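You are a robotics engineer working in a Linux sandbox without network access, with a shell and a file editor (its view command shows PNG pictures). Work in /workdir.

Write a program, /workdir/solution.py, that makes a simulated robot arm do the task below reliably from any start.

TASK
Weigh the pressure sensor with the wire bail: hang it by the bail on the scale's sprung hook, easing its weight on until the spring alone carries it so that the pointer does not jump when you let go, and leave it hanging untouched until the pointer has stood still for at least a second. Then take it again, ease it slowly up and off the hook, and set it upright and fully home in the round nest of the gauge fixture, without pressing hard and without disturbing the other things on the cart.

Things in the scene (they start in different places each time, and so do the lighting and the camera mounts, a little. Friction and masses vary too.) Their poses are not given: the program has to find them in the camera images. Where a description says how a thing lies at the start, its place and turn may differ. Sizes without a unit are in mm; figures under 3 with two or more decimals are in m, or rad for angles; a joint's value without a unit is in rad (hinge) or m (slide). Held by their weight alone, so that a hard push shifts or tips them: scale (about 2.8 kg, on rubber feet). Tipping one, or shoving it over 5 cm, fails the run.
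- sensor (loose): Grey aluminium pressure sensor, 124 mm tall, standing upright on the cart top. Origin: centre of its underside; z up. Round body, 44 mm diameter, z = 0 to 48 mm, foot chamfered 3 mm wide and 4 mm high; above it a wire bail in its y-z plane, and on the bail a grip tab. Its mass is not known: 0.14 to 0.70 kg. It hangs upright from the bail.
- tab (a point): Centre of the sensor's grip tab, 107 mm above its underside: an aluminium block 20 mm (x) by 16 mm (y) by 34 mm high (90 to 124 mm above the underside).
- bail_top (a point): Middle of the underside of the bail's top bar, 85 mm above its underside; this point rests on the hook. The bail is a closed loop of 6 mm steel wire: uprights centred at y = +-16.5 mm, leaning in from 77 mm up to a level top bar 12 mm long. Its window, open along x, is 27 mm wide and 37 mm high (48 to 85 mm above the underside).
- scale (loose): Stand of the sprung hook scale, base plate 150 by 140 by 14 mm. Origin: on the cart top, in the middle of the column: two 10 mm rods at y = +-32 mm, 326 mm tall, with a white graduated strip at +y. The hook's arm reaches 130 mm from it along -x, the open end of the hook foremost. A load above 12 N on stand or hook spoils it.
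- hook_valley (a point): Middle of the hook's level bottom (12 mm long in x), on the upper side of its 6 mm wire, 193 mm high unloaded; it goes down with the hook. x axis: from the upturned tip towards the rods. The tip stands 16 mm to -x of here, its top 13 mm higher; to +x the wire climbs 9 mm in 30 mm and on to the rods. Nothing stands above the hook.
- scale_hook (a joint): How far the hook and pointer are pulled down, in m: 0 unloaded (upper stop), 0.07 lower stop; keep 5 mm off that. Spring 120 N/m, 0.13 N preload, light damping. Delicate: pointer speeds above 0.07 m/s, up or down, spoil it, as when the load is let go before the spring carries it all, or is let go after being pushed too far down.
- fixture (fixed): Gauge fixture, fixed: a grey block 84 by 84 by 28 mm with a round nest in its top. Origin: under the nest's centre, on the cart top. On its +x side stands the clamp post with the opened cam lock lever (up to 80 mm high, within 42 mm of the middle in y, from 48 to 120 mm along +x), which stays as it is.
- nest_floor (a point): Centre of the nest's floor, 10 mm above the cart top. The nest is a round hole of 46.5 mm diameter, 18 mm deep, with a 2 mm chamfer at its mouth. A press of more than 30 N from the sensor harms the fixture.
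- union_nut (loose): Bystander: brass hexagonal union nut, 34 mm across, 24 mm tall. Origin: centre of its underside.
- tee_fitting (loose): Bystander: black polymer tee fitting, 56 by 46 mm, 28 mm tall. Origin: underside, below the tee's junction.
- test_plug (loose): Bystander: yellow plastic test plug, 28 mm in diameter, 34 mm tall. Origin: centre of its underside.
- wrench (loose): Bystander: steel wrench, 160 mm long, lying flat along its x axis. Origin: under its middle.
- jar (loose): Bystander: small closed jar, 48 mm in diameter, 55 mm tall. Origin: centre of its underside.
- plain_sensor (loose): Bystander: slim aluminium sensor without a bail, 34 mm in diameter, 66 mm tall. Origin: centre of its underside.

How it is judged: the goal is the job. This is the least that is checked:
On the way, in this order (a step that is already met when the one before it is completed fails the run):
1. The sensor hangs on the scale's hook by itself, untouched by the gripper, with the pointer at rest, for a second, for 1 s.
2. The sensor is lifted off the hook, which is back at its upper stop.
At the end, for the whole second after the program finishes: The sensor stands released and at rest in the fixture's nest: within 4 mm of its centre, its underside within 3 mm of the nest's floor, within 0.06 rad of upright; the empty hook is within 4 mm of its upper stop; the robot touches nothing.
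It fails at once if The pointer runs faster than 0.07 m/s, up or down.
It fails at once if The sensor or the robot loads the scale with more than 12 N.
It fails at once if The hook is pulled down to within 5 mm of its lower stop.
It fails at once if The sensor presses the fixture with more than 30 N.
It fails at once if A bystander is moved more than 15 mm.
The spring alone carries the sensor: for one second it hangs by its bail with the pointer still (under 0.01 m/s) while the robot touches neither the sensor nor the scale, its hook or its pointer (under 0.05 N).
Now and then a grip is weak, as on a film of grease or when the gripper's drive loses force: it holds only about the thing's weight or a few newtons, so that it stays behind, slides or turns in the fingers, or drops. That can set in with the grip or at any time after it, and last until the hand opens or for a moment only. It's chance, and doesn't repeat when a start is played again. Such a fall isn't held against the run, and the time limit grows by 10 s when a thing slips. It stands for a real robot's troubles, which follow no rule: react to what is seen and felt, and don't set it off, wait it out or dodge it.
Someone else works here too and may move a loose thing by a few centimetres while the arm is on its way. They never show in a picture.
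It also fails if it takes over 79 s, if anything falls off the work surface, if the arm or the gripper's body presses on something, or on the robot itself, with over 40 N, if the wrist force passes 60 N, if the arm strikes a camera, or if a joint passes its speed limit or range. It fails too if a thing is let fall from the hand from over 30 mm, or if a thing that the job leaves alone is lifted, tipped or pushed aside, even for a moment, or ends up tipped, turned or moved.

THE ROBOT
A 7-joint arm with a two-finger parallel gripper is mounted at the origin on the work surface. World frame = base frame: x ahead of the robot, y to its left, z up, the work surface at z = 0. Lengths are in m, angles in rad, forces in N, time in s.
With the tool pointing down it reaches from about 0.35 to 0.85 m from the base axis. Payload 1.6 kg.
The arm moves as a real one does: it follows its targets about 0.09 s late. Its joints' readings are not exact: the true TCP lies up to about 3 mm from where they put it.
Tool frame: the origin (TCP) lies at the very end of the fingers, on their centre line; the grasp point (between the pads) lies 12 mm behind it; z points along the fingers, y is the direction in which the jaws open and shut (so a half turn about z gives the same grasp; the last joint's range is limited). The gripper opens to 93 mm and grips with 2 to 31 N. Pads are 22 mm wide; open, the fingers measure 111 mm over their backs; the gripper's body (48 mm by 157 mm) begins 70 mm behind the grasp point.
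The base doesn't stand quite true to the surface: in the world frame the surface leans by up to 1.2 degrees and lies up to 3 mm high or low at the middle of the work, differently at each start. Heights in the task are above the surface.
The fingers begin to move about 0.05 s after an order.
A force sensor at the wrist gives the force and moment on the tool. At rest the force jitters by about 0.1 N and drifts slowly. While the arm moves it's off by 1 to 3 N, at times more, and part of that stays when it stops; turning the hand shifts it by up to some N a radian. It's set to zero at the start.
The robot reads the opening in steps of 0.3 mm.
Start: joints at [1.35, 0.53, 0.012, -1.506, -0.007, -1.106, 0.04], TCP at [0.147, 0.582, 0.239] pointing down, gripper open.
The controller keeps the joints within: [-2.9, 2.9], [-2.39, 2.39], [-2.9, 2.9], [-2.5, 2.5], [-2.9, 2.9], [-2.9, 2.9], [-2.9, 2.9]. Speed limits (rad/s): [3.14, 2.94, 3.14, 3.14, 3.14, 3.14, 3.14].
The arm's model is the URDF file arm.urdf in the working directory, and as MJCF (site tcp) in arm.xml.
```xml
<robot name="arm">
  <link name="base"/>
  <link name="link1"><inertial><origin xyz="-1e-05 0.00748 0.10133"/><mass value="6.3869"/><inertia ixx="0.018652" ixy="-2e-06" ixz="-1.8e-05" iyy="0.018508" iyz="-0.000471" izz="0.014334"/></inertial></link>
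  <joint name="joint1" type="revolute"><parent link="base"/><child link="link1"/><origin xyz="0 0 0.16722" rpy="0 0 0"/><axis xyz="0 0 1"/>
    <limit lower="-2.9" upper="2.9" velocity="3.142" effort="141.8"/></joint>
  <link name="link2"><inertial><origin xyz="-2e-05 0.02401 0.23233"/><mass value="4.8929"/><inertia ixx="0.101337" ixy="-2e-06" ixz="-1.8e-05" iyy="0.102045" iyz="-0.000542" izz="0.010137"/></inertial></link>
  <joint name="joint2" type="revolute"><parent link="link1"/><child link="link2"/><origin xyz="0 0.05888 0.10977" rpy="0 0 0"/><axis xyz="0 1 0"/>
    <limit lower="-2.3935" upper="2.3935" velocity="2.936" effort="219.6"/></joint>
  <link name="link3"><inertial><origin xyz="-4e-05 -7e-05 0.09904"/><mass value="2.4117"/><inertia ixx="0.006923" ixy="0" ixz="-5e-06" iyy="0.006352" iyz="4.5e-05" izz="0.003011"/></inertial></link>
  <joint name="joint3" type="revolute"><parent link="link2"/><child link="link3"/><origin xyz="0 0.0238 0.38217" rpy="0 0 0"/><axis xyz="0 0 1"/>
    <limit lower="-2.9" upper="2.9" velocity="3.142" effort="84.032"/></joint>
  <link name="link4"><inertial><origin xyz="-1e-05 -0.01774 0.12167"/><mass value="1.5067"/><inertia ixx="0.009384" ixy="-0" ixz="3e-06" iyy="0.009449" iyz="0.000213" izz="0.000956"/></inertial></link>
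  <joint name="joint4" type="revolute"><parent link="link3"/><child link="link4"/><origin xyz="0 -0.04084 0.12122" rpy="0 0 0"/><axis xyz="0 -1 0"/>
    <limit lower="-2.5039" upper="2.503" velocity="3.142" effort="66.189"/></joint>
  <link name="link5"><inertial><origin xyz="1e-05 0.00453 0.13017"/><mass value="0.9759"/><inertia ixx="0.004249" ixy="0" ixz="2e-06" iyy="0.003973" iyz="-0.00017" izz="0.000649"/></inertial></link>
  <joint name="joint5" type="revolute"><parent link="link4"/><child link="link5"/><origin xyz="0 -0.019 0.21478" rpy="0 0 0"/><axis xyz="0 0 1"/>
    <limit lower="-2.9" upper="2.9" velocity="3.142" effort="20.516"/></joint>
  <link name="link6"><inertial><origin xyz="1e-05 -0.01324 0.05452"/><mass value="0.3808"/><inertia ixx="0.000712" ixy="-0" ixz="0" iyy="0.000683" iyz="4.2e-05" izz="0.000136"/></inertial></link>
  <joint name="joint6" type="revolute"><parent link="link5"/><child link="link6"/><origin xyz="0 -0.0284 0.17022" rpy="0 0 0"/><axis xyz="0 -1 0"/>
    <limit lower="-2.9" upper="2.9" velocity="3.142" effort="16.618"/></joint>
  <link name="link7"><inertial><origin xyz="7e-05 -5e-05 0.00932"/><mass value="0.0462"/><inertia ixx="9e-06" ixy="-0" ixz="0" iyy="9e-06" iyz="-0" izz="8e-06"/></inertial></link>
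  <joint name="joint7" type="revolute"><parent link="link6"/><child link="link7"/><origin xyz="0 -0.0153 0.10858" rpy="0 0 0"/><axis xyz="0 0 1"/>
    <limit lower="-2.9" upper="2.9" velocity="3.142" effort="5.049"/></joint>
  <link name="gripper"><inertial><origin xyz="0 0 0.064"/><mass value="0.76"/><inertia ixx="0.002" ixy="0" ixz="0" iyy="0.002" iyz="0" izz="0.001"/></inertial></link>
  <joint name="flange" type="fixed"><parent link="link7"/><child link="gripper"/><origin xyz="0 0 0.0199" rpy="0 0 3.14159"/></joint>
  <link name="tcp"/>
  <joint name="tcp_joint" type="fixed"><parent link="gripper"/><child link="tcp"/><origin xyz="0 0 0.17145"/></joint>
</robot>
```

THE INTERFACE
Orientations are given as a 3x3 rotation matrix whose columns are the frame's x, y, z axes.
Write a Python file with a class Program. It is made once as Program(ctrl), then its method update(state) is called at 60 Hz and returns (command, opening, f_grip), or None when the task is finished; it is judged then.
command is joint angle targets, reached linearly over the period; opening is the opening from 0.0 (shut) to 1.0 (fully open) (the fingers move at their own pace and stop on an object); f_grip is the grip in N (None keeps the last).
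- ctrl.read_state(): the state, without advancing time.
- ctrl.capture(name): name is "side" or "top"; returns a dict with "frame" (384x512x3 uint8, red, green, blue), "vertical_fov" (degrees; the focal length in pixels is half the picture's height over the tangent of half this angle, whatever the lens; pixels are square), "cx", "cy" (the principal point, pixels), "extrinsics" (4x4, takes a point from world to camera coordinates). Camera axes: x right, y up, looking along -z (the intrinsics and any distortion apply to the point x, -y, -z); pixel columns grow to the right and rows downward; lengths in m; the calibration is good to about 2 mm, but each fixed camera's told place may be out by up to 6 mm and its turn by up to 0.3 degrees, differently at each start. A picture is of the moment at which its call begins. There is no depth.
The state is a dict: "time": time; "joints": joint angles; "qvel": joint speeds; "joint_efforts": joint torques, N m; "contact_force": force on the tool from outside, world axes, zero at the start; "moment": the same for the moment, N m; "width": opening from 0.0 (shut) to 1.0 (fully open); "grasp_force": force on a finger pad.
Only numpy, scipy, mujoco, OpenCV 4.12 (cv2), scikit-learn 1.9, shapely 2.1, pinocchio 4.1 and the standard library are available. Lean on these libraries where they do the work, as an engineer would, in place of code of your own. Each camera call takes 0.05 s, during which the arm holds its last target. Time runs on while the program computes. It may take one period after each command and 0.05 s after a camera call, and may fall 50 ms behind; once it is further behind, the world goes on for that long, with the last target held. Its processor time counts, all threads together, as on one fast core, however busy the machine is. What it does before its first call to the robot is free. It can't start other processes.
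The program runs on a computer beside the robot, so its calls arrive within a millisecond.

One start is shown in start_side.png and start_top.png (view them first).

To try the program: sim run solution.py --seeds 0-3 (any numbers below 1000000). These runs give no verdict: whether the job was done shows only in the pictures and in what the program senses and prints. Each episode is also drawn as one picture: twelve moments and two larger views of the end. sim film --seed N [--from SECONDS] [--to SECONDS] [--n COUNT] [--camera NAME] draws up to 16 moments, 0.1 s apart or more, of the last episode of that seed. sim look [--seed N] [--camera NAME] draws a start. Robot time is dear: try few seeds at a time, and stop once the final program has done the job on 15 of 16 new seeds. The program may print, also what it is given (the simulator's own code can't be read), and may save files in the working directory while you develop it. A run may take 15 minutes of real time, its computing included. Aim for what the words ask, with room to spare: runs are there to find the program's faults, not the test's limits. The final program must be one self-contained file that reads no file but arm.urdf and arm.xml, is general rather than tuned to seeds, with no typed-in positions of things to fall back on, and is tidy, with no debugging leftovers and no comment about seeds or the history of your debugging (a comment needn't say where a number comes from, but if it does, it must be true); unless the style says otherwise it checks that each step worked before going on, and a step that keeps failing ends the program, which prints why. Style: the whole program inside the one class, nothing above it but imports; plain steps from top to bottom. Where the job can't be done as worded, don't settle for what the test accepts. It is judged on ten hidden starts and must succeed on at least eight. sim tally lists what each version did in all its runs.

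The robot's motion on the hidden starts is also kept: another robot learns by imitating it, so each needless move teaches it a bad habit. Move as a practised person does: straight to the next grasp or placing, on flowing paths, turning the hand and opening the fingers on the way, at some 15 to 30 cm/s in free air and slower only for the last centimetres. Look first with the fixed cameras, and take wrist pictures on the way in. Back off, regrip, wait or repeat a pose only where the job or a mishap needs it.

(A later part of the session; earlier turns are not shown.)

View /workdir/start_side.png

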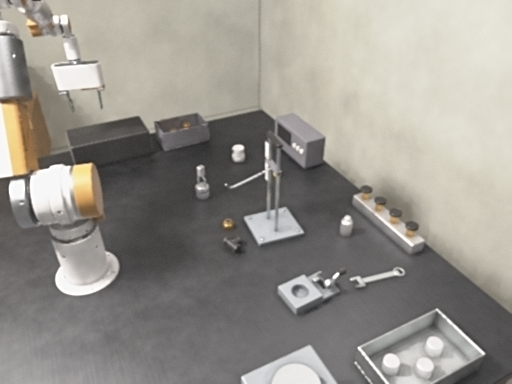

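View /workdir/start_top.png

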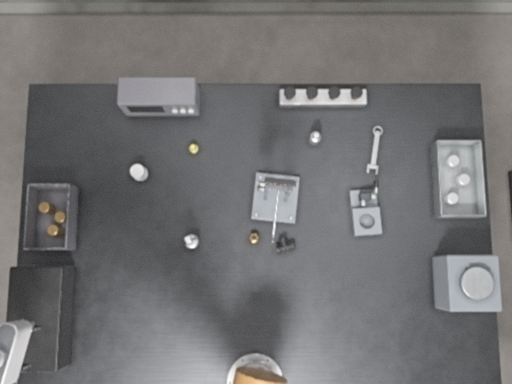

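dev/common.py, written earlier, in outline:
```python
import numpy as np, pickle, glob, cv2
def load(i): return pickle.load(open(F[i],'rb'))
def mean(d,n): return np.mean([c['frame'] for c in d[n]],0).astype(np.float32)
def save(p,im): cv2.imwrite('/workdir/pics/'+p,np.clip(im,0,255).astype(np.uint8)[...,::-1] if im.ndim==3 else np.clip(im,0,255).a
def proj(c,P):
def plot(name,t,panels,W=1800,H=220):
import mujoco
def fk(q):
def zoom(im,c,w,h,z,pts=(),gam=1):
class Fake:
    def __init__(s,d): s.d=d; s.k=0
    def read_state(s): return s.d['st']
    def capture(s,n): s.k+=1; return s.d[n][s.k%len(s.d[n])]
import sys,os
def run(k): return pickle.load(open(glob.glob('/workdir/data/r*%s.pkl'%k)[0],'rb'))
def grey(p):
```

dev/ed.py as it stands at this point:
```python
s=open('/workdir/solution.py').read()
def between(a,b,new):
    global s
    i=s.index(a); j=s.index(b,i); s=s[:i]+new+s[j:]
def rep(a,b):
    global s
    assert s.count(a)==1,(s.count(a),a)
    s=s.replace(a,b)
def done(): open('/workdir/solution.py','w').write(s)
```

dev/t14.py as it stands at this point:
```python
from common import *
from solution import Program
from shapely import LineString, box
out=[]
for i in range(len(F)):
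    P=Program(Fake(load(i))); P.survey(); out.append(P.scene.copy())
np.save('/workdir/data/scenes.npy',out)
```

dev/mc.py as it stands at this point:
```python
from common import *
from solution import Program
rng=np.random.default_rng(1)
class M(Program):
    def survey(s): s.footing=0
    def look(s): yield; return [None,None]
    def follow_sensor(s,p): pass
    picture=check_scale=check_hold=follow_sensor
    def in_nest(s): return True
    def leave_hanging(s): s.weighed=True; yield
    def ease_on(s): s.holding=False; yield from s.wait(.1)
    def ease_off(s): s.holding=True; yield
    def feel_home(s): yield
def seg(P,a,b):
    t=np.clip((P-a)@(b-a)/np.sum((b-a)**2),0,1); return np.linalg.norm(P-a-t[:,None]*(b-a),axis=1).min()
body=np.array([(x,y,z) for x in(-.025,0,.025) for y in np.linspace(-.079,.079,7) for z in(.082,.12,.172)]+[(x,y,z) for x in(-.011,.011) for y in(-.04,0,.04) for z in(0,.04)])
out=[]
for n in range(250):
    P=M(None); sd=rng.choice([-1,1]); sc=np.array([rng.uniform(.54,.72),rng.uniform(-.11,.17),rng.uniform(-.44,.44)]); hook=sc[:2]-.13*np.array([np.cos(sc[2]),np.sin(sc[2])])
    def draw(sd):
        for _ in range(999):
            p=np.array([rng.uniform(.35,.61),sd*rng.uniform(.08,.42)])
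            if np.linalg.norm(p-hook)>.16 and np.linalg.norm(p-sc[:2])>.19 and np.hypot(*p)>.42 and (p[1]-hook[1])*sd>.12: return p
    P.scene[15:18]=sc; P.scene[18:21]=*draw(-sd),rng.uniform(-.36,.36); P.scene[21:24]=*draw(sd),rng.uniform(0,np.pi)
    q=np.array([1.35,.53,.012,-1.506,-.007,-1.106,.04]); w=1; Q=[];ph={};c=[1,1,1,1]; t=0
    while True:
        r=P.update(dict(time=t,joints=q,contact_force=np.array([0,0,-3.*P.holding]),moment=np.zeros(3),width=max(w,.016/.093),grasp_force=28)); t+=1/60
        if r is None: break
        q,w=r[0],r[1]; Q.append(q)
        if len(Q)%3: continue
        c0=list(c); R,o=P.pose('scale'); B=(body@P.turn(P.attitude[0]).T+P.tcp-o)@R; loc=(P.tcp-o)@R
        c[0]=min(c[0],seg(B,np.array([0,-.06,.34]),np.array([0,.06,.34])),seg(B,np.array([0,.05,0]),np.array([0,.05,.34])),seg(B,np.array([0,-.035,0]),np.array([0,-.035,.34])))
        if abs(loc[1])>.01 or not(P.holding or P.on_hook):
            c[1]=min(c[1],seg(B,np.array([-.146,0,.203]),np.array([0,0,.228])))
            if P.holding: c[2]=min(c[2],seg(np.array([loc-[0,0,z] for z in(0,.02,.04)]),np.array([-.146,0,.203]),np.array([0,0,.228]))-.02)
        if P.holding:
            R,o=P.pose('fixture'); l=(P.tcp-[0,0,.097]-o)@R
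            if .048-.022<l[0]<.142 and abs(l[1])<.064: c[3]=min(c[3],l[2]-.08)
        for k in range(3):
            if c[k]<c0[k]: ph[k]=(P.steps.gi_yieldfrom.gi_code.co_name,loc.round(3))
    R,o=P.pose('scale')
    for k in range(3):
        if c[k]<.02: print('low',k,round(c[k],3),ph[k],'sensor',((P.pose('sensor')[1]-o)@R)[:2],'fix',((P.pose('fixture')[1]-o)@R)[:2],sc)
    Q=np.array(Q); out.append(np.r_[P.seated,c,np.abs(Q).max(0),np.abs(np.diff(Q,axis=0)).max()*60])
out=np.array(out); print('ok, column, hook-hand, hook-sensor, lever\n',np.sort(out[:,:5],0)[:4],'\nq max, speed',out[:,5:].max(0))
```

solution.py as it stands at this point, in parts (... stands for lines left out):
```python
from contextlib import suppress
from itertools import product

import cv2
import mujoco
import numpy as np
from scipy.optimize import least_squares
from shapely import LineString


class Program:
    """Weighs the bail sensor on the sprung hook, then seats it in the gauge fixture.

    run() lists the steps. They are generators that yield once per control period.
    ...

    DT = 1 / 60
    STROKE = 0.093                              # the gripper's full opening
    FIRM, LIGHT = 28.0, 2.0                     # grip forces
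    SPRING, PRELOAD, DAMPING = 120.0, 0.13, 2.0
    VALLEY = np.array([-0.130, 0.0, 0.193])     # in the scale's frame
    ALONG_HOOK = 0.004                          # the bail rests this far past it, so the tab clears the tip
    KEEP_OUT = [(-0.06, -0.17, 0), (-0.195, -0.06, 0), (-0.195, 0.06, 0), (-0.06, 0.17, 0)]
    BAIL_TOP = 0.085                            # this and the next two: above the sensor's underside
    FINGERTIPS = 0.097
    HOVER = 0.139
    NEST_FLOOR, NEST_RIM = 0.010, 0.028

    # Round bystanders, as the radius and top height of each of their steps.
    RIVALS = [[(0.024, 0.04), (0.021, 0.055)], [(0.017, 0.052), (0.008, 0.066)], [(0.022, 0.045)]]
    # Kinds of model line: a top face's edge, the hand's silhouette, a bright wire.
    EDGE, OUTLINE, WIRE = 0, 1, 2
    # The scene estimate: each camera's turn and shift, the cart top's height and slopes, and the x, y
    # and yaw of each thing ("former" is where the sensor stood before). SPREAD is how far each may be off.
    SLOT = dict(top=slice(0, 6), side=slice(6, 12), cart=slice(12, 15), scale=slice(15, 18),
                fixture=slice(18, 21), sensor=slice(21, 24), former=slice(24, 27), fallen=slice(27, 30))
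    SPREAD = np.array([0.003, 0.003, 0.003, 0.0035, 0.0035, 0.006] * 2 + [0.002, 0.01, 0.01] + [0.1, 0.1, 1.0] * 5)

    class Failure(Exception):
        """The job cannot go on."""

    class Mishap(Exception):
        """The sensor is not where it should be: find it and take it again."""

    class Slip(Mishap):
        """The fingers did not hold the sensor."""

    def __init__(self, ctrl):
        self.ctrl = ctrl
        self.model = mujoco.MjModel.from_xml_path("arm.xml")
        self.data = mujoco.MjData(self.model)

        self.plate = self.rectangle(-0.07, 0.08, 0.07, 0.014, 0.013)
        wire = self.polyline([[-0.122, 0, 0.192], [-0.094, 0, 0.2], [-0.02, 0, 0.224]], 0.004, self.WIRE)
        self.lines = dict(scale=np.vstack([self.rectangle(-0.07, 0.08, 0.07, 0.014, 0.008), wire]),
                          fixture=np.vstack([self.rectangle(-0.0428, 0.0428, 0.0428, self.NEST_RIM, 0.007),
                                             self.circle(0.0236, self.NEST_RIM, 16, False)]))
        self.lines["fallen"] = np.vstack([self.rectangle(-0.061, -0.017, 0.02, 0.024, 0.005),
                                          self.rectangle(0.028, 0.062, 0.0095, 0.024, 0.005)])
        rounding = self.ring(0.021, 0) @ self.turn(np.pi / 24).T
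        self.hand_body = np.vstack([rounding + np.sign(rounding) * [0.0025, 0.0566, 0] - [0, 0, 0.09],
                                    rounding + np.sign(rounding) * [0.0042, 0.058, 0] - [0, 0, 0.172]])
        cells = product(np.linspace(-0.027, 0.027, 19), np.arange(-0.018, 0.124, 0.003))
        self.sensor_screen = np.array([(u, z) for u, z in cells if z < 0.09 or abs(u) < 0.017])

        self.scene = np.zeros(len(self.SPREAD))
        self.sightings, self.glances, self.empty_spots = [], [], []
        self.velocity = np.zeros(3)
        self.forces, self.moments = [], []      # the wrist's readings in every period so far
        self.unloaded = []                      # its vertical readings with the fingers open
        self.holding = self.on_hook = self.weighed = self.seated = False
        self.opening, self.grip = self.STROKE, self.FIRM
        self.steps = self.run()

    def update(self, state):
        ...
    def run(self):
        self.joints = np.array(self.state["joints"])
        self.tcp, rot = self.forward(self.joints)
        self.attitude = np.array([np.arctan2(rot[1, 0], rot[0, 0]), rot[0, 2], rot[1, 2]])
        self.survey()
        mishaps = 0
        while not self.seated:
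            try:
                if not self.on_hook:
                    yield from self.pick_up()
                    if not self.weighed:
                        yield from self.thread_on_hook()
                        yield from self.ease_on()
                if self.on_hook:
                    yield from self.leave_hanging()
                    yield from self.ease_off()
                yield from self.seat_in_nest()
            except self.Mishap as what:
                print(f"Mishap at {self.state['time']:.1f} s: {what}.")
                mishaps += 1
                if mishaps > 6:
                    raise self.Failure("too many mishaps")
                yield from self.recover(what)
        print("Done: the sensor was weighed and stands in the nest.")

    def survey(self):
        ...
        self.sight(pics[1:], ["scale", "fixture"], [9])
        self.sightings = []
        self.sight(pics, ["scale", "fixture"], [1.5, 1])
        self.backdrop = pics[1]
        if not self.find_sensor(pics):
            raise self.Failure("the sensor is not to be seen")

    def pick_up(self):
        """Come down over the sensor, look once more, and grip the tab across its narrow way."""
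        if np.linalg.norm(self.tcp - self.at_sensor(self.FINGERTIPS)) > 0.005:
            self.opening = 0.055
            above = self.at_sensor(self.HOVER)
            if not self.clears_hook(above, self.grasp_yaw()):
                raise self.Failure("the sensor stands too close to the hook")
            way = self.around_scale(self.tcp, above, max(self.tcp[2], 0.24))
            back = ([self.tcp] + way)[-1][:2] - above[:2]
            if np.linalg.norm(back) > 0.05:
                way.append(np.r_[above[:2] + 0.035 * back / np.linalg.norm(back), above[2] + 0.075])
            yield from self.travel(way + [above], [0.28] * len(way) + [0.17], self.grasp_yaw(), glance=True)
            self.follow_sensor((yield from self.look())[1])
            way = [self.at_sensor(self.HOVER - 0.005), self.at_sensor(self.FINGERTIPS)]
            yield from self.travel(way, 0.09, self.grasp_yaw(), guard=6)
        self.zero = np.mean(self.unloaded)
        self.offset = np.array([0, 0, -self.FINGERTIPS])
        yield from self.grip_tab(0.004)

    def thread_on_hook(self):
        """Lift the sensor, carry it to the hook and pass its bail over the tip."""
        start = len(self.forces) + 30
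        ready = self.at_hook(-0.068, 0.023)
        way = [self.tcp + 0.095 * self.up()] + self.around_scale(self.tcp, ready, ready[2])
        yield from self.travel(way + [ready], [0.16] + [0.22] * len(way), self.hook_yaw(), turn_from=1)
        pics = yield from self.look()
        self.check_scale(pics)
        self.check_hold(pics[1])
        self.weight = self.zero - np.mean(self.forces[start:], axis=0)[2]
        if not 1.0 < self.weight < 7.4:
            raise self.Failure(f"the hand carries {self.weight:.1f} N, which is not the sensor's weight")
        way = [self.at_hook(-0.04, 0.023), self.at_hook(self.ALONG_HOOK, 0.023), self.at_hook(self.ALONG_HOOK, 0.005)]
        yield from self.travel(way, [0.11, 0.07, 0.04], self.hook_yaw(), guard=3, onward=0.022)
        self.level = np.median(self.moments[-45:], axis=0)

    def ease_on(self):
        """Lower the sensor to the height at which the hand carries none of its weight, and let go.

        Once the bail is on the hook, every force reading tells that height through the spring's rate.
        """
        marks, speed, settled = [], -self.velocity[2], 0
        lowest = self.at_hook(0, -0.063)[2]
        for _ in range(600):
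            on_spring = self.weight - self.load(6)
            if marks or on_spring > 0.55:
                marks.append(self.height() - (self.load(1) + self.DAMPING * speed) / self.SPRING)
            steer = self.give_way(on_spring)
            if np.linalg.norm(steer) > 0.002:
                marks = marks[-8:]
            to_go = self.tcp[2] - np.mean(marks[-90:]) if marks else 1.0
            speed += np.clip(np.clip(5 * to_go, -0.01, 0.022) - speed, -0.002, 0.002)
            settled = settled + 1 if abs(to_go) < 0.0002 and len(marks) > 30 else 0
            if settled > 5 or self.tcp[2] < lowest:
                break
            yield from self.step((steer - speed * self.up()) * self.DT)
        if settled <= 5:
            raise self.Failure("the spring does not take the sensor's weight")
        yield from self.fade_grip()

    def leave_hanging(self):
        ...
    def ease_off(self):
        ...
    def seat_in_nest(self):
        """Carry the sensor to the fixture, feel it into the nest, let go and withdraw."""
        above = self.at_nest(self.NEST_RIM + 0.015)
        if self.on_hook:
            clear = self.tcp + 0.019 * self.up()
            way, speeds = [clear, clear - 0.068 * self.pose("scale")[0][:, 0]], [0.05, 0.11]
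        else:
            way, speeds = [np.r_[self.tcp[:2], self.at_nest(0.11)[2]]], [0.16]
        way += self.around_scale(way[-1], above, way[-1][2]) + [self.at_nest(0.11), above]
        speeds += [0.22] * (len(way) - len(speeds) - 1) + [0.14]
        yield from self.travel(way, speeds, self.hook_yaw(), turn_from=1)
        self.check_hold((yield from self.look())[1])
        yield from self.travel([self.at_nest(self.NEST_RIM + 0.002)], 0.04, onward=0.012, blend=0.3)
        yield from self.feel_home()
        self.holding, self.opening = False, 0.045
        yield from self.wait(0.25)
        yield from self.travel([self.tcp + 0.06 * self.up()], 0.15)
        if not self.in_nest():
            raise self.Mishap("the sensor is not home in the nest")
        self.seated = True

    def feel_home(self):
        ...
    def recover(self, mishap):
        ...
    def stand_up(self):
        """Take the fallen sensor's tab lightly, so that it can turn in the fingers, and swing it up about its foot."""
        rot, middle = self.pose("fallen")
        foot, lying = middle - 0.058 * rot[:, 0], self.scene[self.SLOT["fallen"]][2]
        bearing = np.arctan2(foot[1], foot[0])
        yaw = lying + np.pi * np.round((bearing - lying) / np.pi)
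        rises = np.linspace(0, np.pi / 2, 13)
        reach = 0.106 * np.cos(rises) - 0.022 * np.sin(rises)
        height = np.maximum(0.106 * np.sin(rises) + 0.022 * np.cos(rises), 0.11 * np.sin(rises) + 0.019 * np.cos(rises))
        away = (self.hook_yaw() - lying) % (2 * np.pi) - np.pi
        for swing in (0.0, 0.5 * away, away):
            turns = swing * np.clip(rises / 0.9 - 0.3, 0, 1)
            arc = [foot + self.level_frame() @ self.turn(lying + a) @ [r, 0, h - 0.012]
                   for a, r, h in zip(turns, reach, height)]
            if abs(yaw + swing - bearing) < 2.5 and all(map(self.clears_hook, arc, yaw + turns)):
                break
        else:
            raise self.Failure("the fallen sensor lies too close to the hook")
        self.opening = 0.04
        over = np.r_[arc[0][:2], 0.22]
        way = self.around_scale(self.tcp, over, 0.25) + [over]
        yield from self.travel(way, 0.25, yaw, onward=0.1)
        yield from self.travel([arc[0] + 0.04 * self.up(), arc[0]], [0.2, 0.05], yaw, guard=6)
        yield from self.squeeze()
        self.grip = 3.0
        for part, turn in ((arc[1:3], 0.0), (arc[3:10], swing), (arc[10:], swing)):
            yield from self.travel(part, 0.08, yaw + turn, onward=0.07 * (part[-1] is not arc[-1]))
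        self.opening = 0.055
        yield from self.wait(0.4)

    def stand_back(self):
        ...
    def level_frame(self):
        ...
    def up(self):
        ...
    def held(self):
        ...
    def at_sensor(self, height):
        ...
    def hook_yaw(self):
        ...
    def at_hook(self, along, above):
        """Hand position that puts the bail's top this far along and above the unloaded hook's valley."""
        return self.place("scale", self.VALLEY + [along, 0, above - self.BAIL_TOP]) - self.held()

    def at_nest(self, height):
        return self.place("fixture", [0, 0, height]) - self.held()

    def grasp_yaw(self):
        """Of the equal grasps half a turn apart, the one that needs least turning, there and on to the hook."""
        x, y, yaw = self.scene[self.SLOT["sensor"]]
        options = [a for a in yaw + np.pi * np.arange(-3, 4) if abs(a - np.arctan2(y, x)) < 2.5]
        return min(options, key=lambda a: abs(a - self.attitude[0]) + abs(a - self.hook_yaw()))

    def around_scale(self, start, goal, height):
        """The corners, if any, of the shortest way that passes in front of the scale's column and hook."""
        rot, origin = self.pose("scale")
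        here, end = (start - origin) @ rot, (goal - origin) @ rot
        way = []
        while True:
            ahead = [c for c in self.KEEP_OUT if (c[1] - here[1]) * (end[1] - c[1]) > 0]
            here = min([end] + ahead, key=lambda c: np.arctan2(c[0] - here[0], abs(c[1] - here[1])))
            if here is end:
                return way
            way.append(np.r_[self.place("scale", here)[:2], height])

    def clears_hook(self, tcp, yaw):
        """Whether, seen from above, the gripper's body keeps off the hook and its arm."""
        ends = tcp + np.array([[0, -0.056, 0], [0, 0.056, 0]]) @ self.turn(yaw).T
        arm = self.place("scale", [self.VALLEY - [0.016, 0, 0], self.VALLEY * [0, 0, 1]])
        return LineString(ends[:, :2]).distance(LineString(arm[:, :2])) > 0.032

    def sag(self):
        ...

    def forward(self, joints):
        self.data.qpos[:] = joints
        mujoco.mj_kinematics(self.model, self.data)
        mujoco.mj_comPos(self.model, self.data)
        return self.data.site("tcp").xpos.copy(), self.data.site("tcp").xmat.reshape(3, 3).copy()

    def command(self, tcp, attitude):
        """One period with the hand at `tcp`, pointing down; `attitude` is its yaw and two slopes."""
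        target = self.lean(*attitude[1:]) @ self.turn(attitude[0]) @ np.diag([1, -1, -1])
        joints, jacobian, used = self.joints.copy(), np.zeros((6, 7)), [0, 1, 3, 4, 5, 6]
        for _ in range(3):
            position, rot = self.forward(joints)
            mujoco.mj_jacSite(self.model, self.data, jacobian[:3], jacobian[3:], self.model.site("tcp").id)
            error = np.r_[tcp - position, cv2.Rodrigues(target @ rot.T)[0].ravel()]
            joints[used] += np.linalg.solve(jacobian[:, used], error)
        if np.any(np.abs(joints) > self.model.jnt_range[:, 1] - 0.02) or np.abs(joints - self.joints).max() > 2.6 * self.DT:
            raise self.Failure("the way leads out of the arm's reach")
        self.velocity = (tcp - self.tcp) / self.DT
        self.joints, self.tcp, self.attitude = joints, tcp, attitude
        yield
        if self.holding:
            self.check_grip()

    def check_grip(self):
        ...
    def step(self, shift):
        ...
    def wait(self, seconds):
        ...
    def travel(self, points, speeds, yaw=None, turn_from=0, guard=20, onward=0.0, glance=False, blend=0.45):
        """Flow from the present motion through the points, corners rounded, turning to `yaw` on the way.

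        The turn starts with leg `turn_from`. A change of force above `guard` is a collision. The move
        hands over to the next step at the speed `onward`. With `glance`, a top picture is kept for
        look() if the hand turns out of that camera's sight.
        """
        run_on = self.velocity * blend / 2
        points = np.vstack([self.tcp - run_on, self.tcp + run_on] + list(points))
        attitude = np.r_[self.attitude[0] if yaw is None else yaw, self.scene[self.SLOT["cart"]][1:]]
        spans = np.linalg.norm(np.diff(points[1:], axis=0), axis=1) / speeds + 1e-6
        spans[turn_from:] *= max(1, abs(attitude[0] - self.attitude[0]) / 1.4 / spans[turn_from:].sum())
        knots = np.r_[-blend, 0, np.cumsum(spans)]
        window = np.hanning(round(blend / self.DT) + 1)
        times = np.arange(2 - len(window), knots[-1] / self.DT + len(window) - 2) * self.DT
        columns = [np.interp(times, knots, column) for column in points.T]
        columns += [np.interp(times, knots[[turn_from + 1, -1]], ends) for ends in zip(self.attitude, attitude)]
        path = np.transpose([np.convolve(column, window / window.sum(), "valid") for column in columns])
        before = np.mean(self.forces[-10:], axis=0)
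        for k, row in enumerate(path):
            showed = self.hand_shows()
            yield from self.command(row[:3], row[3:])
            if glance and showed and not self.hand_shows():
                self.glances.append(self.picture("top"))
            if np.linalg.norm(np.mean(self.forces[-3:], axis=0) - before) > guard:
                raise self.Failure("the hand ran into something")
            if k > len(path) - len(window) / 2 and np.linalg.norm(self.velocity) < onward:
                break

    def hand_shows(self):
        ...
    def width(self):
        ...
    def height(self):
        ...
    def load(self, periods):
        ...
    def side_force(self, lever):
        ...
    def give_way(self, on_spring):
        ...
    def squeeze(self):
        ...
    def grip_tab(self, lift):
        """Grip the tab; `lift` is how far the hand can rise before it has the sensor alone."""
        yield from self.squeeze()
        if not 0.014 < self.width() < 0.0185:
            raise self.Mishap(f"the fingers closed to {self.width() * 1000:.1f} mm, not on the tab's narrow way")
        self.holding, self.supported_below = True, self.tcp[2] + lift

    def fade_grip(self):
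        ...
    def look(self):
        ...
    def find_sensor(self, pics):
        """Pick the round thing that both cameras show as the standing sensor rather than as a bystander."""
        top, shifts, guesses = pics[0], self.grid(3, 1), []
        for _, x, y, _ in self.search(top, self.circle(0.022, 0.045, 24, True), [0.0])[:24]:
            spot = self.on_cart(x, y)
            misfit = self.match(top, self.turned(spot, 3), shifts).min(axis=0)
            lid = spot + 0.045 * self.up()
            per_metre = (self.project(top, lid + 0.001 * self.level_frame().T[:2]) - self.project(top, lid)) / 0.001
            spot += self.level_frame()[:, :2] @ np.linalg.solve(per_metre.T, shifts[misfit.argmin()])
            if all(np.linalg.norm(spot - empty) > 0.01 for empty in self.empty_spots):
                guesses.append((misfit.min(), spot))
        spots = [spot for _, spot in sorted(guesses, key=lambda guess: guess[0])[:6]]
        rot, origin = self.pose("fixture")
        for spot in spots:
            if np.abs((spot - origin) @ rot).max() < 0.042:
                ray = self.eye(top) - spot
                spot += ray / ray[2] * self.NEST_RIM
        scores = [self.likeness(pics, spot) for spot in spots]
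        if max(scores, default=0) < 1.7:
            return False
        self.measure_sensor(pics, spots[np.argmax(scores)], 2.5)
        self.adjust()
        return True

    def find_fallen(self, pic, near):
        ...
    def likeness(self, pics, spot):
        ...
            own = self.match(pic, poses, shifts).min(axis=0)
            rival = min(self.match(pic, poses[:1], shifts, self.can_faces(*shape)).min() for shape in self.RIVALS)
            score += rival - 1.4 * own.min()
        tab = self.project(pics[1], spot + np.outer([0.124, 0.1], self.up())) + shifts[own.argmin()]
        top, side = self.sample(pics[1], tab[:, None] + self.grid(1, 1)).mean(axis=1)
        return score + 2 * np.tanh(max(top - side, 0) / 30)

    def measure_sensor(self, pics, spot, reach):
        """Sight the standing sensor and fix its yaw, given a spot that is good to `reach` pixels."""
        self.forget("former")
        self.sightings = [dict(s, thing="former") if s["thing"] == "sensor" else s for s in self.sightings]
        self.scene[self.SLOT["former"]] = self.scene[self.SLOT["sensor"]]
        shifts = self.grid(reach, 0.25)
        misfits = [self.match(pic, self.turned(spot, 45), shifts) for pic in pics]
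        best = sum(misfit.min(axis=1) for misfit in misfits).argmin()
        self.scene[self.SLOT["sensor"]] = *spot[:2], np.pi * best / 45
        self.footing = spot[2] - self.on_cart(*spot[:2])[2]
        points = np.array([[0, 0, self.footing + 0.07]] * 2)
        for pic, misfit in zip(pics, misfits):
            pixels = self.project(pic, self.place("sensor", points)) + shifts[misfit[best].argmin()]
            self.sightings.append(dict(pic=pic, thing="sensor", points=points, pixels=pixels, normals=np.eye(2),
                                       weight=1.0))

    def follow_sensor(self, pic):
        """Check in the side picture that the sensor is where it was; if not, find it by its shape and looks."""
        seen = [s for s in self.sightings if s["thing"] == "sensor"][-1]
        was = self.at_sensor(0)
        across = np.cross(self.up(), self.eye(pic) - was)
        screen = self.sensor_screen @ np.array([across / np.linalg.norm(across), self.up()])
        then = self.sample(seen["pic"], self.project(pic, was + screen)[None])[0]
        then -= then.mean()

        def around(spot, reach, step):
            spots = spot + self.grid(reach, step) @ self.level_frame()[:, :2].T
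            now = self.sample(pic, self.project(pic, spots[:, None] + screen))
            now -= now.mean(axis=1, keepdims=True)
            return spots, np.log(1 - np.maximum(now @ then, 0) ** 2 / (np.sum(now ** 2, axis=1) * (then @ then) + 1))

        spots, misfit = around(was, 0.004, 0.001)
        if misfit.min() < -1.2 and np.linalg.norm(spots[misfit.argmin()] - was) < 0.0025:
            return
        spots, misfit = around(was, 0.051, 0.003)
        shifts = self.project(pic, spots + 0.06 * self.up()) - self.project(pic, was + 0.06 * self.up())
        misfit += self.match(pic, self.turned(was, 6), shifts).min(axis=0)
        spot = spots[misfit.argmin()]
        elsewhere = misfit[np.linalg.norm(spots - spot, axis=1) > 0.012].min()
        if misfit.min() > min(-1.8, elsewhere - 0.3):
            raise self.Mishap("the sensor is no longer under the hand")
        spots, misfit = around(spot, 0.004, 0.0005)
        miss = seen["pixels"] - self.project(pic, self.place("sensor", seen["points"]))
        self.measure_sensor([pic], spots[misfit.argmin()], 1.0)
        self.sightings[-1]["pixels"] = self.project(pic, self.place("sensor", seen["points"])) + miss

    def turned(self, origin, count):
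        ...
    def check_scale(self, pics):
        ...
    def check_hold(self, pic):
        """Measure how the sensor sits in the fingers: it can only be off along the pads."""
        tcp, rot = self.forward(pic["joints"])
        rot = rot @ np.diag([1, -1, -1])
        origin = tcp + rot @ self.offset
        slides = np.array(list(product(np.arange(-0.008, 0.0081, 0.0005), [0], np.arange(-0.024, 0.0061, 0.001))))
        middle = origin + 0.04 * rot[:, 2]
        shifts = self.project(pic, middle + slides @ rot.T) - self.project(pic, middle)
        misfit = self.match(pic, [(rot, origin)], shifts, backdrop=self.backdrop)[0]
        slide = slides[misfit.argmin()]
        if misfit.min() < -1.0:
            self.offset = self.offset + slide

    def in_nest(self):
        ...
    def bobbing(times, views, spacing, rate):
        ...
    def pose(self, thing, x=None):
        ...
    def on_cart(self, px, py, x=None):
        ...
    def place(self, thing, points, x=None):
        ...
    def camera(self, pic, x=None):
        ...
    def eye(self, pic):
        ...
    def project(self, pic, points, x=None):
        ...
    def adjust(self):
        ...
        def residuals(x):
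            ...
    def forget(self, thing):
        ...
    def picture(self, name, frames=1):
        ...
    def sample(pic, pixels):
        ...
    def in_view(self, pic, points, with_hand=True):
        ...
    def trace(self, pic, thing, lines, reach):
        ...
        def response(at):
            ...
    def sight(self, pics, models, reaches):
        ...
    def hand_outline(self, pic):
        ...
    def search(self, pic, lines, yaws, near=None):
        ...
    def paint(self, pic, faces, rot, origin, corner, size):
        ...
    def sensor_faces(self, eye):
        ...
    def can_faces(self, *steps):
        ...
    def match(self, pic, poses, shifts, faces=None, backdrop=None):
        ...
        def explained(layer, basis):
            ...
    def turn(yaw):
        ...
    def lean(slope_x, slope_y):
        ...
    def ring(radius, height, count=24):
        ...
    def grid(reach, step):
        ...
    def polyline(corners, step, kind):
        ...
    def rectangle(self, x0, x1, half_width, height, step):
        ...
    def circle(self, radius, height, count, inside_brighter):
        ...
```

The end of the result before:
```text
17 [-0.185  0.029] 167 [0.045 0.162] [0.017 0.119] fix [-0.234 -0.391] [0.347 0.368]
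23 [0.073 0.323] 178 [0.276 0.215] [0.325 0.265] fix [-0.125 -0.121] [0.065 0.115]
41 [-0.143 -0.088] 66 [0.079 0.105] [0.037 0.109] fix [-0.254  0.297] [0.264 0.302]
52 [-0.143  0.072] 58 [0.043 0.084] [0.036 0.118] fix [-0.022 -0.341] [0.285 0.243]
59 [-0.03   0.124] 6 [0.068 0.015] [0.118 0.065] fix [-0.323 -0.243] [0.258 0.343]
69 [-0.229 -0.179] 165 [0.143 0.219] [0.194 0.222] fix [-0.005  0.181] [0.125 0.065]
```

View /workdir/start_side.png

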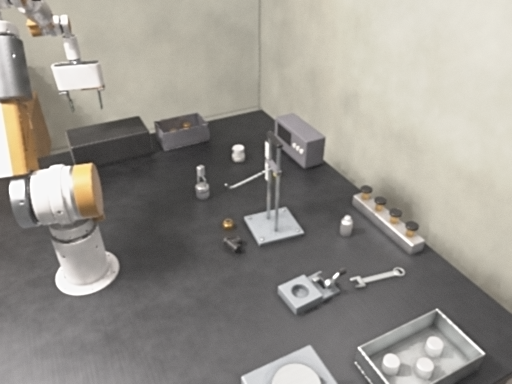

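```bash
cd /workdir/dev && cat > t16.py <<'E'
from common import *
for f in sorted(glob.glob('/workdir/data/r*.pkl')):
    L,pics,V=pickle.load(open(f,'rb'))
    Fo=np.array([l['contact_force'] for l in L]); ph=[l['phase'] for l in L]; out=[]
    i=0
    while i<len(L):
        j=i
        while j<len(L) and ph[j]==ph[i]: j+=1
        if ph[i].endswith('travel') and j-i>10 and i>10:
            b=Fo[i-10:i].mean(0); m=max(np.linalg.norm(Fo[k-3:k].mean(0)-b) for k in range(i,j)); out.append('%s %.1f'%(ph[i][:6],m))
        i=j
    print(f[-12:],out)
E
python t16.py; cat res.py pl.py
```

```text
21757917.pkl ['pick_u 1.1', 'thread 9.8', 'thread 1.2', 'ease_o 6.7', 'seat_i 2.2', 'seat_i 0.9', 'seat_i 1.1']
60835960.pkl ['pick_u 1.3', 'thread 4.3', 'thread 1.4', 'ease_o 4.6', 'seat_i 1.8', 'seat_i 1.2']
67122671.pkl []
35455833.pkl []
91061437.pkl ['pick_u 1.3', 'thread 4.3', 'thread 1.7', 'seat_i 1.9', 'seat_i 1.4', 'seat_i 1.3']
14044036.pkl ['pick_u 1.2', 'thread 3.8', 'thread 1.2', 'seat_i 1.9', 'seat_i 0.9', 'seat_i 1.1']
91575795.pkl ['pick_u 1.3', 'thread 5.2', 'thread 1.6', 'seat_i 1.5', 'seat_i 1.3', 'seat_i 1.2']
76009749.pkl ['pick_u 1.0', 'thread 1.6', 'recove 3.1', 'pick_u 1.2', 'pick_u 1.6', 'thread 3.1', 'thread 1.6', 'seat_i 1.8', 'seat_i 1.0', 'seat_i 1.3']
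09393981.pkl ['pick_u 1.6', 'recove 1.0', 'pick_u 1.3', 'pick_u 1.2', 'thread 6.6', 'thread 1.8', 'seat_i 1.8', 'seat_i 1.2', 'seat_i 1.5']
23385948.pkl ['pick_u 1.7', 'thread 3.2', 'recove 2.2', 'pick_u 1.4', 'pick_u 1.3', 'thread 7.4', 'thread 1.7', 'seat_i 2.1', 'seat_i 1.6', 'seat_i 1.0']
38699861.pkl ['pick_u 1.0', 'thread 4.1', 'thread 1.4', 'seat_i 2.0', 'seat_i 1.2', 'seat_i 1.0']
61342832.pkl ['pick_u 0.8', 'thread 2.5', 'thread 1.1', 'seat_i 1.3', 'seat_i 0.9', 'seat_i 1.4']
90608347.pkl ['pick_u 1.0', 'thread 4.6']
25727420.pkl ['pick_u 1.1', 'thread 7.5', 'pick_u 3.3', 'pick_u 1.3', 'pick_u 1.8', 'pick_u 1.2', 'pick_u 1.7', 'pick_u 1.3', 'pick_u 2.1', 'pick_u 1.6']
61079071.pkl ['pick_u 1.2', 'thread 9.5', 'pick_u 1.9', 'pick_u 1.2', 'thread 4.1', 'pick_u 5.1', 'pick_u 1.2', 'thread 6.0', 'thread 1.7', 'seat_i 2.3', 'seat_i 1.8', 'seat_i 0.9']
68075196.pkl ['pick_u 1.1', 'thread 7.4', 'pick_u 2.8', 'pick_u 1.4', 'thread 7.4', 'thread 0.9', 'seat_i 1.7', 'seat_i 1.1', 'seat_i 0.9']
50229747.pkl ['pick_u 1.1', 'thread 5.0']
from common import *
for f in sorted(glob.glob('data/r*.pkl'))[int(sys.argv[1]):]:
    log,pics,V=pickle.load(open(f,'rb')); ph=[l['phase'] for l in log]; Fz=np.array([l['contact_force'][2] for l in log]); M=np.array([l['moment'] for l in log])
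    I=[i for i in range(1,len(ph)) if 'fade' in ph[i] and 'fade' not in ph[i-1]]
    for i in I:
        j=next(k for k in range(i,len(ph)) if 'fade' not in ph[k]); g=np.array([l['grasp_force'] for l in log[i:j]])
        r=Fz[j:j+30].mean()-Fz[i+3:i+22].mean(); m=V['weight']/9.81+.02
        seat=[k for k in range(len(ph)) if 'feel_home' in ph[k]]
        print(f[-12:],'W %.2f zero %.2f  left %.2f N -> sudden release %.0f mm/s; side'%(V['weight'],V['zero'],r,1000*abs(r)/np.sqrt(120*m)),((M[j:j+30].mean(0)-M[i:i+10].mean(0))/.185)[:2].round(2),'fade ticks',j-i,'2->0.1N:',np.sum((g<1.95)&(g>.1)),'nest press %.1f'%(Fz[seat[0]:seat[-1]+15].max()-V['zero']+V['weight'] if seat else 0))
from common import *
import sys
f=glob.glob('/workdir/data/r*%s.pkl'%sys.argv[1])[0]; log,pics,V=pickle.load(open(f,'rb'))
if len(sys.argv)>2: log=[l for l in log if float(sys.argv[2])<l['time']<float(sys.argv[3])]
A={k:np.array([l[k] for l in log]) for k in log[0]}; T=np.array([fk(q)[0] for q in A['joints']])
print([(round(l['time'],1),l['phase']) for a,l in zip([{'phase':0}]+log,log) if a['phase']!=l['phase']])
plot('p.png',A['time'],[('z',np.c_[A['p'][:,2],T[:,2]]),('xy',T[:,:2]-T[-1,:2]),('speed',np.linalg.norm(np.gradient(T,A['time'],axis=0),axis=1)),('Fxy',A['contact_force'][:,:2]),('Fz',A['contact_force'][:,2]),('M',A['moment']),('w',np.clip(np.c_[A['width']*93,A['op']*1000],10,30)),('gf',np.c_[A['grasp_force'],A['grip']])],H=190)
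```

```bash
cd /workdir/dev && cp ../solution.py v2.py && python - <<'E'
from ed import *
import ed
rep("from shapely import LineString","from shapely import LineString, box")
between("    KEEP_OUT =","    NEST_FLOOR,",'''    KEEP_OUT = [(-0.06, -0.17, 0), (-0.195, -0.06, 0), (-0.195, 0.06, 0), (-0.06, 0.17, 0)]   # corners round the scale
    BAIL_TOP, HOVER = 0.085, 0.139              # above the sensor's underside
    # Grasps, best first: the hand's turn against the sensor, the tab's width and the fingertips' height.
    GRASPS = [[(0.0, 0.016, 0.097)], [(np.pi / 2, 0.02, 0.105), (-np.pi / 2, 0.02, 0.105)]]
''')
rep("    # Round bystanders, as the radius and top height of each of their steps.","    # The jar, the plain sensor and a bare can, as the radius and top height of each of their steps.")
between("    class Mishap(Exception)","    def __init__",'''    class Mishap(Failure):
        """The sensor is not where it should be: find it and take it again."""

    class Slip(Mishap):
        """The fingers did not hold the sensor."""

    class Bump(Mishap):
        """The hand or its load ran into something."""

''')
rep("self.sightings, self.glances, self.empty_spots = [], [], []","self.sightings, self.glances = [], []")
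rep("        self.opening, self.grip = self.STROKE, self.FIRM\n","        self.opening, self.grip = self.STROKE, self.FIRM\n        self.across, self.tab_width, self.fingertips = self.GRASPS[0][0]\n")
between("    def pick_up","    def ease_on",'''    def pick_up(self):
        """Come down over the sensor, look once more, and grip the tab."""
        if np.linalg.norm(self.tcp - self.at_sensor(self.fingertips)) > 0.005:
            self.opening = 0.055
            above = self.at_sensor(self.HOVER)
            way = self.around_scale(self.tcp, above, max(self.tcp[2], 0.24))
            back = ([self.tcp] + way)[-1][:2] - above[:2]
            if np.linalg.norm(back) > 0.05:
                way.append(np.r_[above[:2] + 0.035 * back / np.linalg.norm(back), above[2] + 0.075])
            yield from self.travel(way + [above], [0.28] * len(way) + [0.17], self.choose_grasp(), glance=True)
            self.follow_sensor((yield from self.look())[1])
            yaw = self.choose_grasp()
            if abs(yaw - self.attitude[0]) > 0.3:
                yield from self.travel([self.at_sensor(self.HOVER)], 0.09, yaw)
            way = [self.at_sensor(self.HOVER - 0.005), self.at_sensor(self.fingertips)]
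            yield from self.travel(way, 0.09, yaw, guard=6)
        self.zero = np.mean(self.unloaded)
        self.offset = np.array([0, 0, -self.fingertips])
        yield from self.grip_tab(0.004)

    def carry_to_hook(self):
        """Lift the sensor and bring it in front of the hook, feeling its weight on the way."""
        start = len(self.forces) + 30
        ready = self.at_hook(-0.068, 0.023)
        way = [self.tcp + 0.095 * self.up()] + self.around_scale(self.tcp, ready, ready[2])
        speeds = [0.16] + [0.22] * len(way)
        yield from self.travel(way + [ready], speeds, self.hook_yaw() + self.across, turn_from=1)
        self.weight = self.zero - np.mean(self.forces[start:], axis=0)[2]
        if not 1.0 < self.weight < 7.4:
            raise self.Failure(f"the hand carries {self.weight:.1f} N, which is not the sensor's weight")

    def thread_on_hook(self):
        """Look at the hook and the held sensor, and pass the bail over the hook's tip."""
        for _ in range(3):
            pics = yield from self.look()
            self.check_scale(pics)
            self.check_hold(pics[1])
            way = [self.at_hook(*at) for at in ((-0.04, 0.023), (self.ALONG_HOOK, 0.023), (self.ALONG_HOOK, 0.005))]
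            try:
                yield from self.travel(way, [0.11, 0.07, 0.04], self.hook_yaw() + self.across, guard=4, onward=0.022)
                self.level = np.median(self.moments[-45:], axis=0)
                return
            except self.Bump:
                over = np.r_[self.tcp[:2], way[1][2]]
                yield from self.travel([over, self.at_hook(-0.068, 0.023)], [0.04, 0.07])
        raise self.Failure("the bail does not go over the hook")

''')
rep("""                        yield from self.thread_on_hook()
""","""                        yield from self.carry_to_hook()
                        yield from self.thread_on_hook()
""")
ed.s=ed.s.replace("self.FINGERTIPS","self.fingertips")
rep("""        way += self.around_scale(way[-1], above, way[-1][2]) + [self.at_nest(0.11), above]
        speeds += [0.22] * (len(way) - len(speeds) - 1) + [0.14]
        yield from self.travel(way, speeds, self.hook_yaw(), turn_from=1)
""","""        straight = len(way)
        way += self.around_scale(way[-1], above, way[-1][2]) + [self.at_nest(0.11), above]
        speeds += [0.22] * (len(way) - straight - 1) + [0.14]
        yield from self.travel(way, speeds, self.hook_yaw(), turn_from=straight)
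""")
rep("""        if self.on_hook:
            if self.holding:
                with""","""        if self.holding and isinstance(mishap, self.Bump):
            raise mishap
        if self.on_hook:
            if self.holding:
                with""")
between("    def grasp_yaw","    def around_scale",'''    def choose_grasp(self):
        """Choose the best grasp that the scale leaves room for, with the least turning, and return the hand's yaw."""
        x, y, yaw = self.scene[self.SLOT["sensor"]]
        for grasps in self.GRASPS:
            options = [(abs(a - self.attitude[0]) + abs(a - self.hook_yaw() - grasp[0]), a, grasp)
                       for grasp in grasps for a in yaw + grasp[0] + np.pi * np.arange(-3, 4)
                       if abs(a - np.arctan2(y, x)) < 2.5 and self.clears_scale(self.at_sensor(0), a)]
            if options:
                _, yaw, (self.across, self.tab_width, self.fingertips) = min(options)
                return yaw
        raise self.Failure("the sensor stands too close to the scale to be gripped")

''')
between("    def clears_hook","    def sag",'''    def clears_scale(self, tcp, yaw):
        """Whether, seen from above, the gripper's body keeps off the scale's hook and column."""
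        rot, origin = self.pose("scale")
        ends = (tcp + np.array([[0, -0.056, 0], [0, 0.056, 0]]) @ self.turn(yaw).T - origin) @ rot
        scale = LineString([(-0.146, 0), (0, 0)]).union(box(-0.012, -0.042, 0.012, 0.06))
        return LineString(ends[:, :2]).distance(scale) > 0.034

''')
rep("map(self.clears_hook,","map(self.clears_scale,")
rep("the fallen sensor lies too close to the hook","the fallen sensor lies too close to the scale")
rep("""                raise self.Failure("the hand ran into something")
""","""                self.joints, self.velocity = np.array(self.state["joints"]), np.zeros(3)
                self.tcp, self.attitude = self.hand_pose(self.joints, self.attitude[0])
                raise self.Bump("the hand ran into something")
""")
rep("""        self.tcp, rot = self.forward(self.joints)
        self.attitude = np.array([np.arctan2(rot[1, 0], rot[0, 0]), rot[0, 2], rot[1, 2]])
""","")
rep("""        self.joints = np.array(self.state["joints"])
        self.survey()""","""        self.halt()
        self.survey()""")
rep("""                self.joints, self.velocity = np.array(self.state["joints"]), np.zeros(3)
                self.tcp, self.attitude = self.hand_pose(self.joints, self.attitude[0])
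""","                self.halt()\n")
rep("        self.velocity = np.zeros(3)\n        self.forces","        self.attitude = np.zeros(3)\n        self.forces")
rep("    def command(self, tcp, attitude):",'''    def halt(self):
        """Take the place where the arm is now as its target."""
        self.joints, self.velocity = np.array(self.state["joints"]), np.zeros(3)
        self.tcp, rot = self.forward(self.joints)
        turned = (np.arctan2(rot[1, 0], rot[0, 0]) - self.attitude[0] + np.pi) % (2 * np.pi) - np.pi
        self.attitude = np.array([self.attitude[0] + turned, rot[0, 2], rot[1, 2]])

    def command(self, tcp, attitude):''')
rep("""        if not 0.014 < self.width() < 0.0185:
            raise self.Mishap(f"the fingers closed to {self.width() * 1000:.1f} mm, not on the tab's narrow way")""",
"""        if abs(self.width() - self.tab_width) > 0.0023:
            raise self.Mishap(f"the fingers closed to {self.width() * 1000:.1f} mm, not squarely on the tab")""")
rep("""        if np.any(np.abs(joints) > self.model.jnt_range[:, 1] - 0.02) or np.abs(joints - self.joints).max() > 2.6 * self.DT:
""","""        too_fast = np.abs(joints - self.joints).max() > 2.6 * self.DT
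        if too_fast or np.any(np.abs(joints) > self.model.jnt_range[:, 1] - 0.02):
""")
rep("""            if all(np.linalg.norm(spot - empty) > 0.01 for empty in self.empty_spots):
                guesses""","            guesses")
rep("max(scores, default=0) < 1.7","max(scores, default=0) < 2.5")
between("        slides = np.array(list(product(np.arange(-0.008","        middle = origin",'''        side_on = abs(np.cos(self.attitude[0] - self.hook_yaw())) > 0.7
        along = np.arange(-0.008, 0.0081, 0.0005) if side_on else [0.0]
        slides = np.array(list(product(along, [0], np.arange(-0.024, 0.0061, 0.001))))
''')
rep("self.match(pic, [(rot, origin)], shifts, backdrop","self.match(pic, [(rot @ self.turn(self.across), origin)], shifts, backdrop")
done()
E
cat t12.py 2>/dev/null | head -40; ls
```

```text
from common import *
from solution import Program
from sf import back
ims=[]; G={24:(128+230,120+112),66:(128+5,120+92)}
for i in (24,66,41,4,20,2,61,65,71,44,52,59):
    P=Program(Fake(load(i))); P.find_sensor0=P.find_sensor; K={}
    def fs(pics,near=None): K['p']=pics; return P.find_sensor0(pics) or True
    P.find_sensor=fs; P.survey(); pics=K['p']; fits=P.search(pics[0],P.circle(.022,.045,24,True),[0.])
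    s=P.on_cart(*back(pics[0],G[i],.045)[:2]) if i in G else P.pose('sensor')[1]
    k=np.argmin([np.hypot(f[1]-s[0],f[2]-s[1]) for f in fits]); print(i,s,'rank',k,np.round(fits[k],3),[round(P.likeness(p,s),2) for p in pics])
    for p in pics:
        cc=P.match(p,P.turned(s,36),P.grid(2.5,.25)).min(1)
        im=zoom(p['frame'],P.project(p,s+[0,0,.06]),32,52,7,[] if i in G else [P.project(p,P.place('sensor',wire(P)))])
        cv2.polylines(im,[np.c_[np.arange(36)*6,360-(cc-cc.min())*150].astype(np.int32)],False,(0,255,0)); cv2.putText(im,'%d %.1f'%(i,cc.min()),(0,15),0,.6,(255,0,255)); ims.append(im)
save('z.png',np.vstack([np.hstack(ims[k:k+8]) for k in(0,8,16)]))
PP.pkl
coarse.pkl
common.py
ed.py
exp1.py
geo.py
go.sh
grab.py
head.txt
inj
logged.py
mc.out
mc.py
ov.py
p1.py
pics
pl.py
rel.py
res.py
sens.pkl
sf.py
t1.py
t10.py
t11.py
t12.py
t13.py
t14.py
t15.py
t16.py
t2.py
t3.py
t4.py
t5.py
t6.py
t7.py
t8.py
t9.py
v1.py
v2.py
vhead.txt
vis.py
vision.txt
wrap.txt
z.py
```

```bash
cd /workdir/dev && python - <<'E'
from ed import *
between("        screen = self.sensor_screen @","        spots, misfit = around(was, 0.051",'''        whole = self.sensor_screen @ np.array([across / np.linalg.norm(across), self.up()])
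        body = whole[self.sensor_screen[:, 1] < 0.068]

        def around(spot, reach, step, screen=whole):
            spots = spot + self.grid(reach, step) @ self.level_frame()[:, :2].T
            then = self.sample(seen["pic"], self.project(pic, was + screen)[None])[0]
            now = self.sample(pic, self.project(pic, spots[:, None] + screen))
            then, now = then - then.mean(), now - now.mean(axis=1, keepdims=True)
            return spots, np.log(1 - np.maximum(now @ then, 0) ** 2 / (np.sum(now ** 2, axis=1) * (then @ then) + 1))

        spots, misfit = around(was, 0.004, 0.001, body)
        if misfit.min() < -2.0 and np.linalg.norm(spots[misfit.argmin()] - was) < 0.0025:
            return
''')
rep("""        best = sum(misfit.min(axis=1) for misfit in misfits).argmin()
""","""        turned = np.sin(np.pi * np.arange(45) / 45 - self.scene[self.SLOT["sensor"]][2]) / 0.35
        best = np.argmin(sum(misfit.min(axis=1) for misfit in misfits) + trust * np.minimum(turned ** 2, 1))
""")
rep("def measure_sensor(self, pics, spot, reach):","def measure_sensor(self, pics, spot, reach, trust=0.0):")
rep('''"""Sight the standing sensor and fix its yaw, given a spot that is good to `reach` pixels."""''','''"""Sight the standing sensor within `reach` pixels of a spot and fix its yaw; `trust` favours the former yaw."""''')
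rep("self.measure_sensor([pic], spots[misfit.argmin()], 1.0)","self.measure_sensor([pic], spots[misfit.argmin()], 1.0, trust=0.15)")
done()
E
cat > t17.py <<'E'
from common import *
from solution import Program
for f in sorted(glob.glob('/workdir/data/r*.pkl')):
    L,pics,V=pickle.load(open(f,'rb'))
    if 'phase' not in pics[0]: continue
    sides=[p for p in pics if p['name']=='side']
    if len(sides)<2: continue
    P=Program(None); a,b=grey(sides[0]),grey(sides[1]); sc=b['scene']
    if len(sc)<24: continue
    P.scene[:len(sc)]=sc; P.footing=0
    was=P.at_sensor(0); across=np.cross(P.up(),P.eye(b)-was); whole=P.sensor_screen@np.array([across/np.linalg.norm(across),P.up()]); o=[]
    for screen in (whole,whole[P.sensor_screen[:,1]<.068]):
        spots=was+P.grid(.004,.001)@P.level_frame()[:,:2].T
        then=P.sample(a,P.project(b,was+screen)[None])[0]; now=P.sample(b,P.project(b,spots[:,None]+screen))
        then,now=then-then.mean(),now-now.mean(1,keepdims=True)
        o.append(np.log(1-np.maximum(now@then,0)**2/(np.sum(now**2,1)*(then@then)+1)).min())
    print(f[-12:],np.round(o,2))
E
python t17.py; python - <<'E'
import re
s=open('mc.py').read()
s=s.replace("width=max(w,.016/.093)","width=max(w,P.tab_width/.093)")
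s=s.replace("    q=np.array([1.35","""    if n%2:
        from shapely import LineString,Point,box
        while True:
            p=np.array([rng.uniform(-.25,.02),rng.uniform(-.17,.17)])
            if Point(p).distance(LineString([(-.146,0),(0,0)]))>.05 and Point(p).distance(box(-.07,-.07,.08,.07))>.045 and p[1]*sd>0: break
        P.scene[21:23]=P.place('scale',[*p,0])[:2]
    q=np.array([1.35""")
s=s.replace("if c[k]<.02: print('low',k,","if c[k]<.012: print('low',k,P.across,")
open('mc2.py','w').write(s)
E
python mc2.py | grep -v ^Done
```

```text
21757917.pkl [-5.7  -6.09]
60835960.pkl [-2.28 -3.7 ]
67122671.pkl [-0.39 -0.46]
35455833.pkl [-0.04 -0.06]
91061437.pkl [-5.01 -5.17]
14044036.pkl [-2.26 -3.74]
91575795.pkl [-0.39 -0.46]
76009749.pkl [-3.88 -6.48]
09393981.pkl [-0.04 -0.07]
23385948.pkl [-5.04 -5.15]
38699861.pkl [-2.22 -2.41]
61342832.pkl [-6.   -6.62]
90608347.pkl [-3.7  -4.55]
25727420.pkl [-1.2 -1.3]
61079071.pkl [-0.31 -0.43]
68075196.pkl [-1.2 -1.3]
50229747.pkl [-3.69 -4.47]
low 1 0.0 0.012 ('pick_up', array([-0.179,  0.085,  0.12 ])) sensor [-0.179  0.085] fix [-0.086 -0.239] [ 0.676  0.041 -0.15 ]
low 0 1.5707963267948966 0.005 ('carry_to_hook', array([-0.07 ,  0.103,  0.213])) sensor [0.001 0.127] fix [-0.164 -0.332] [ 0.685 -0.034  0.111]
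low 0 0.0 0.008 ('carry_to_hook', array([-0.033,  0.133,  0.194])) sensor [-0.016  0.141] fix [-0.091 -0.184] [0.563 0.037 0.038]
low 0 0.0 0.005 ('carry_to_hook', array([-0.001,  0.148,  0.168])) sensor [-0.001  0.148] fix [-0.176 -0.262] [ 0.581 -0.064 -0.134]
Stopped: the sensor stands too close to the scale to be gripped
Traceback (most recent call last):
  File "/workdir/dev/mc2.py", line 50, in <module>
    Q=np.array(Q); out.append(np.r_[P.seated,c,np.abs(Q).max(0),np.abs(np.diff(Q,axis=0)).max()*60])
                                               ~~~~~~~~~~~~~^^^
ValueError: zero-size array to reduction operation maximum which has no identity
```

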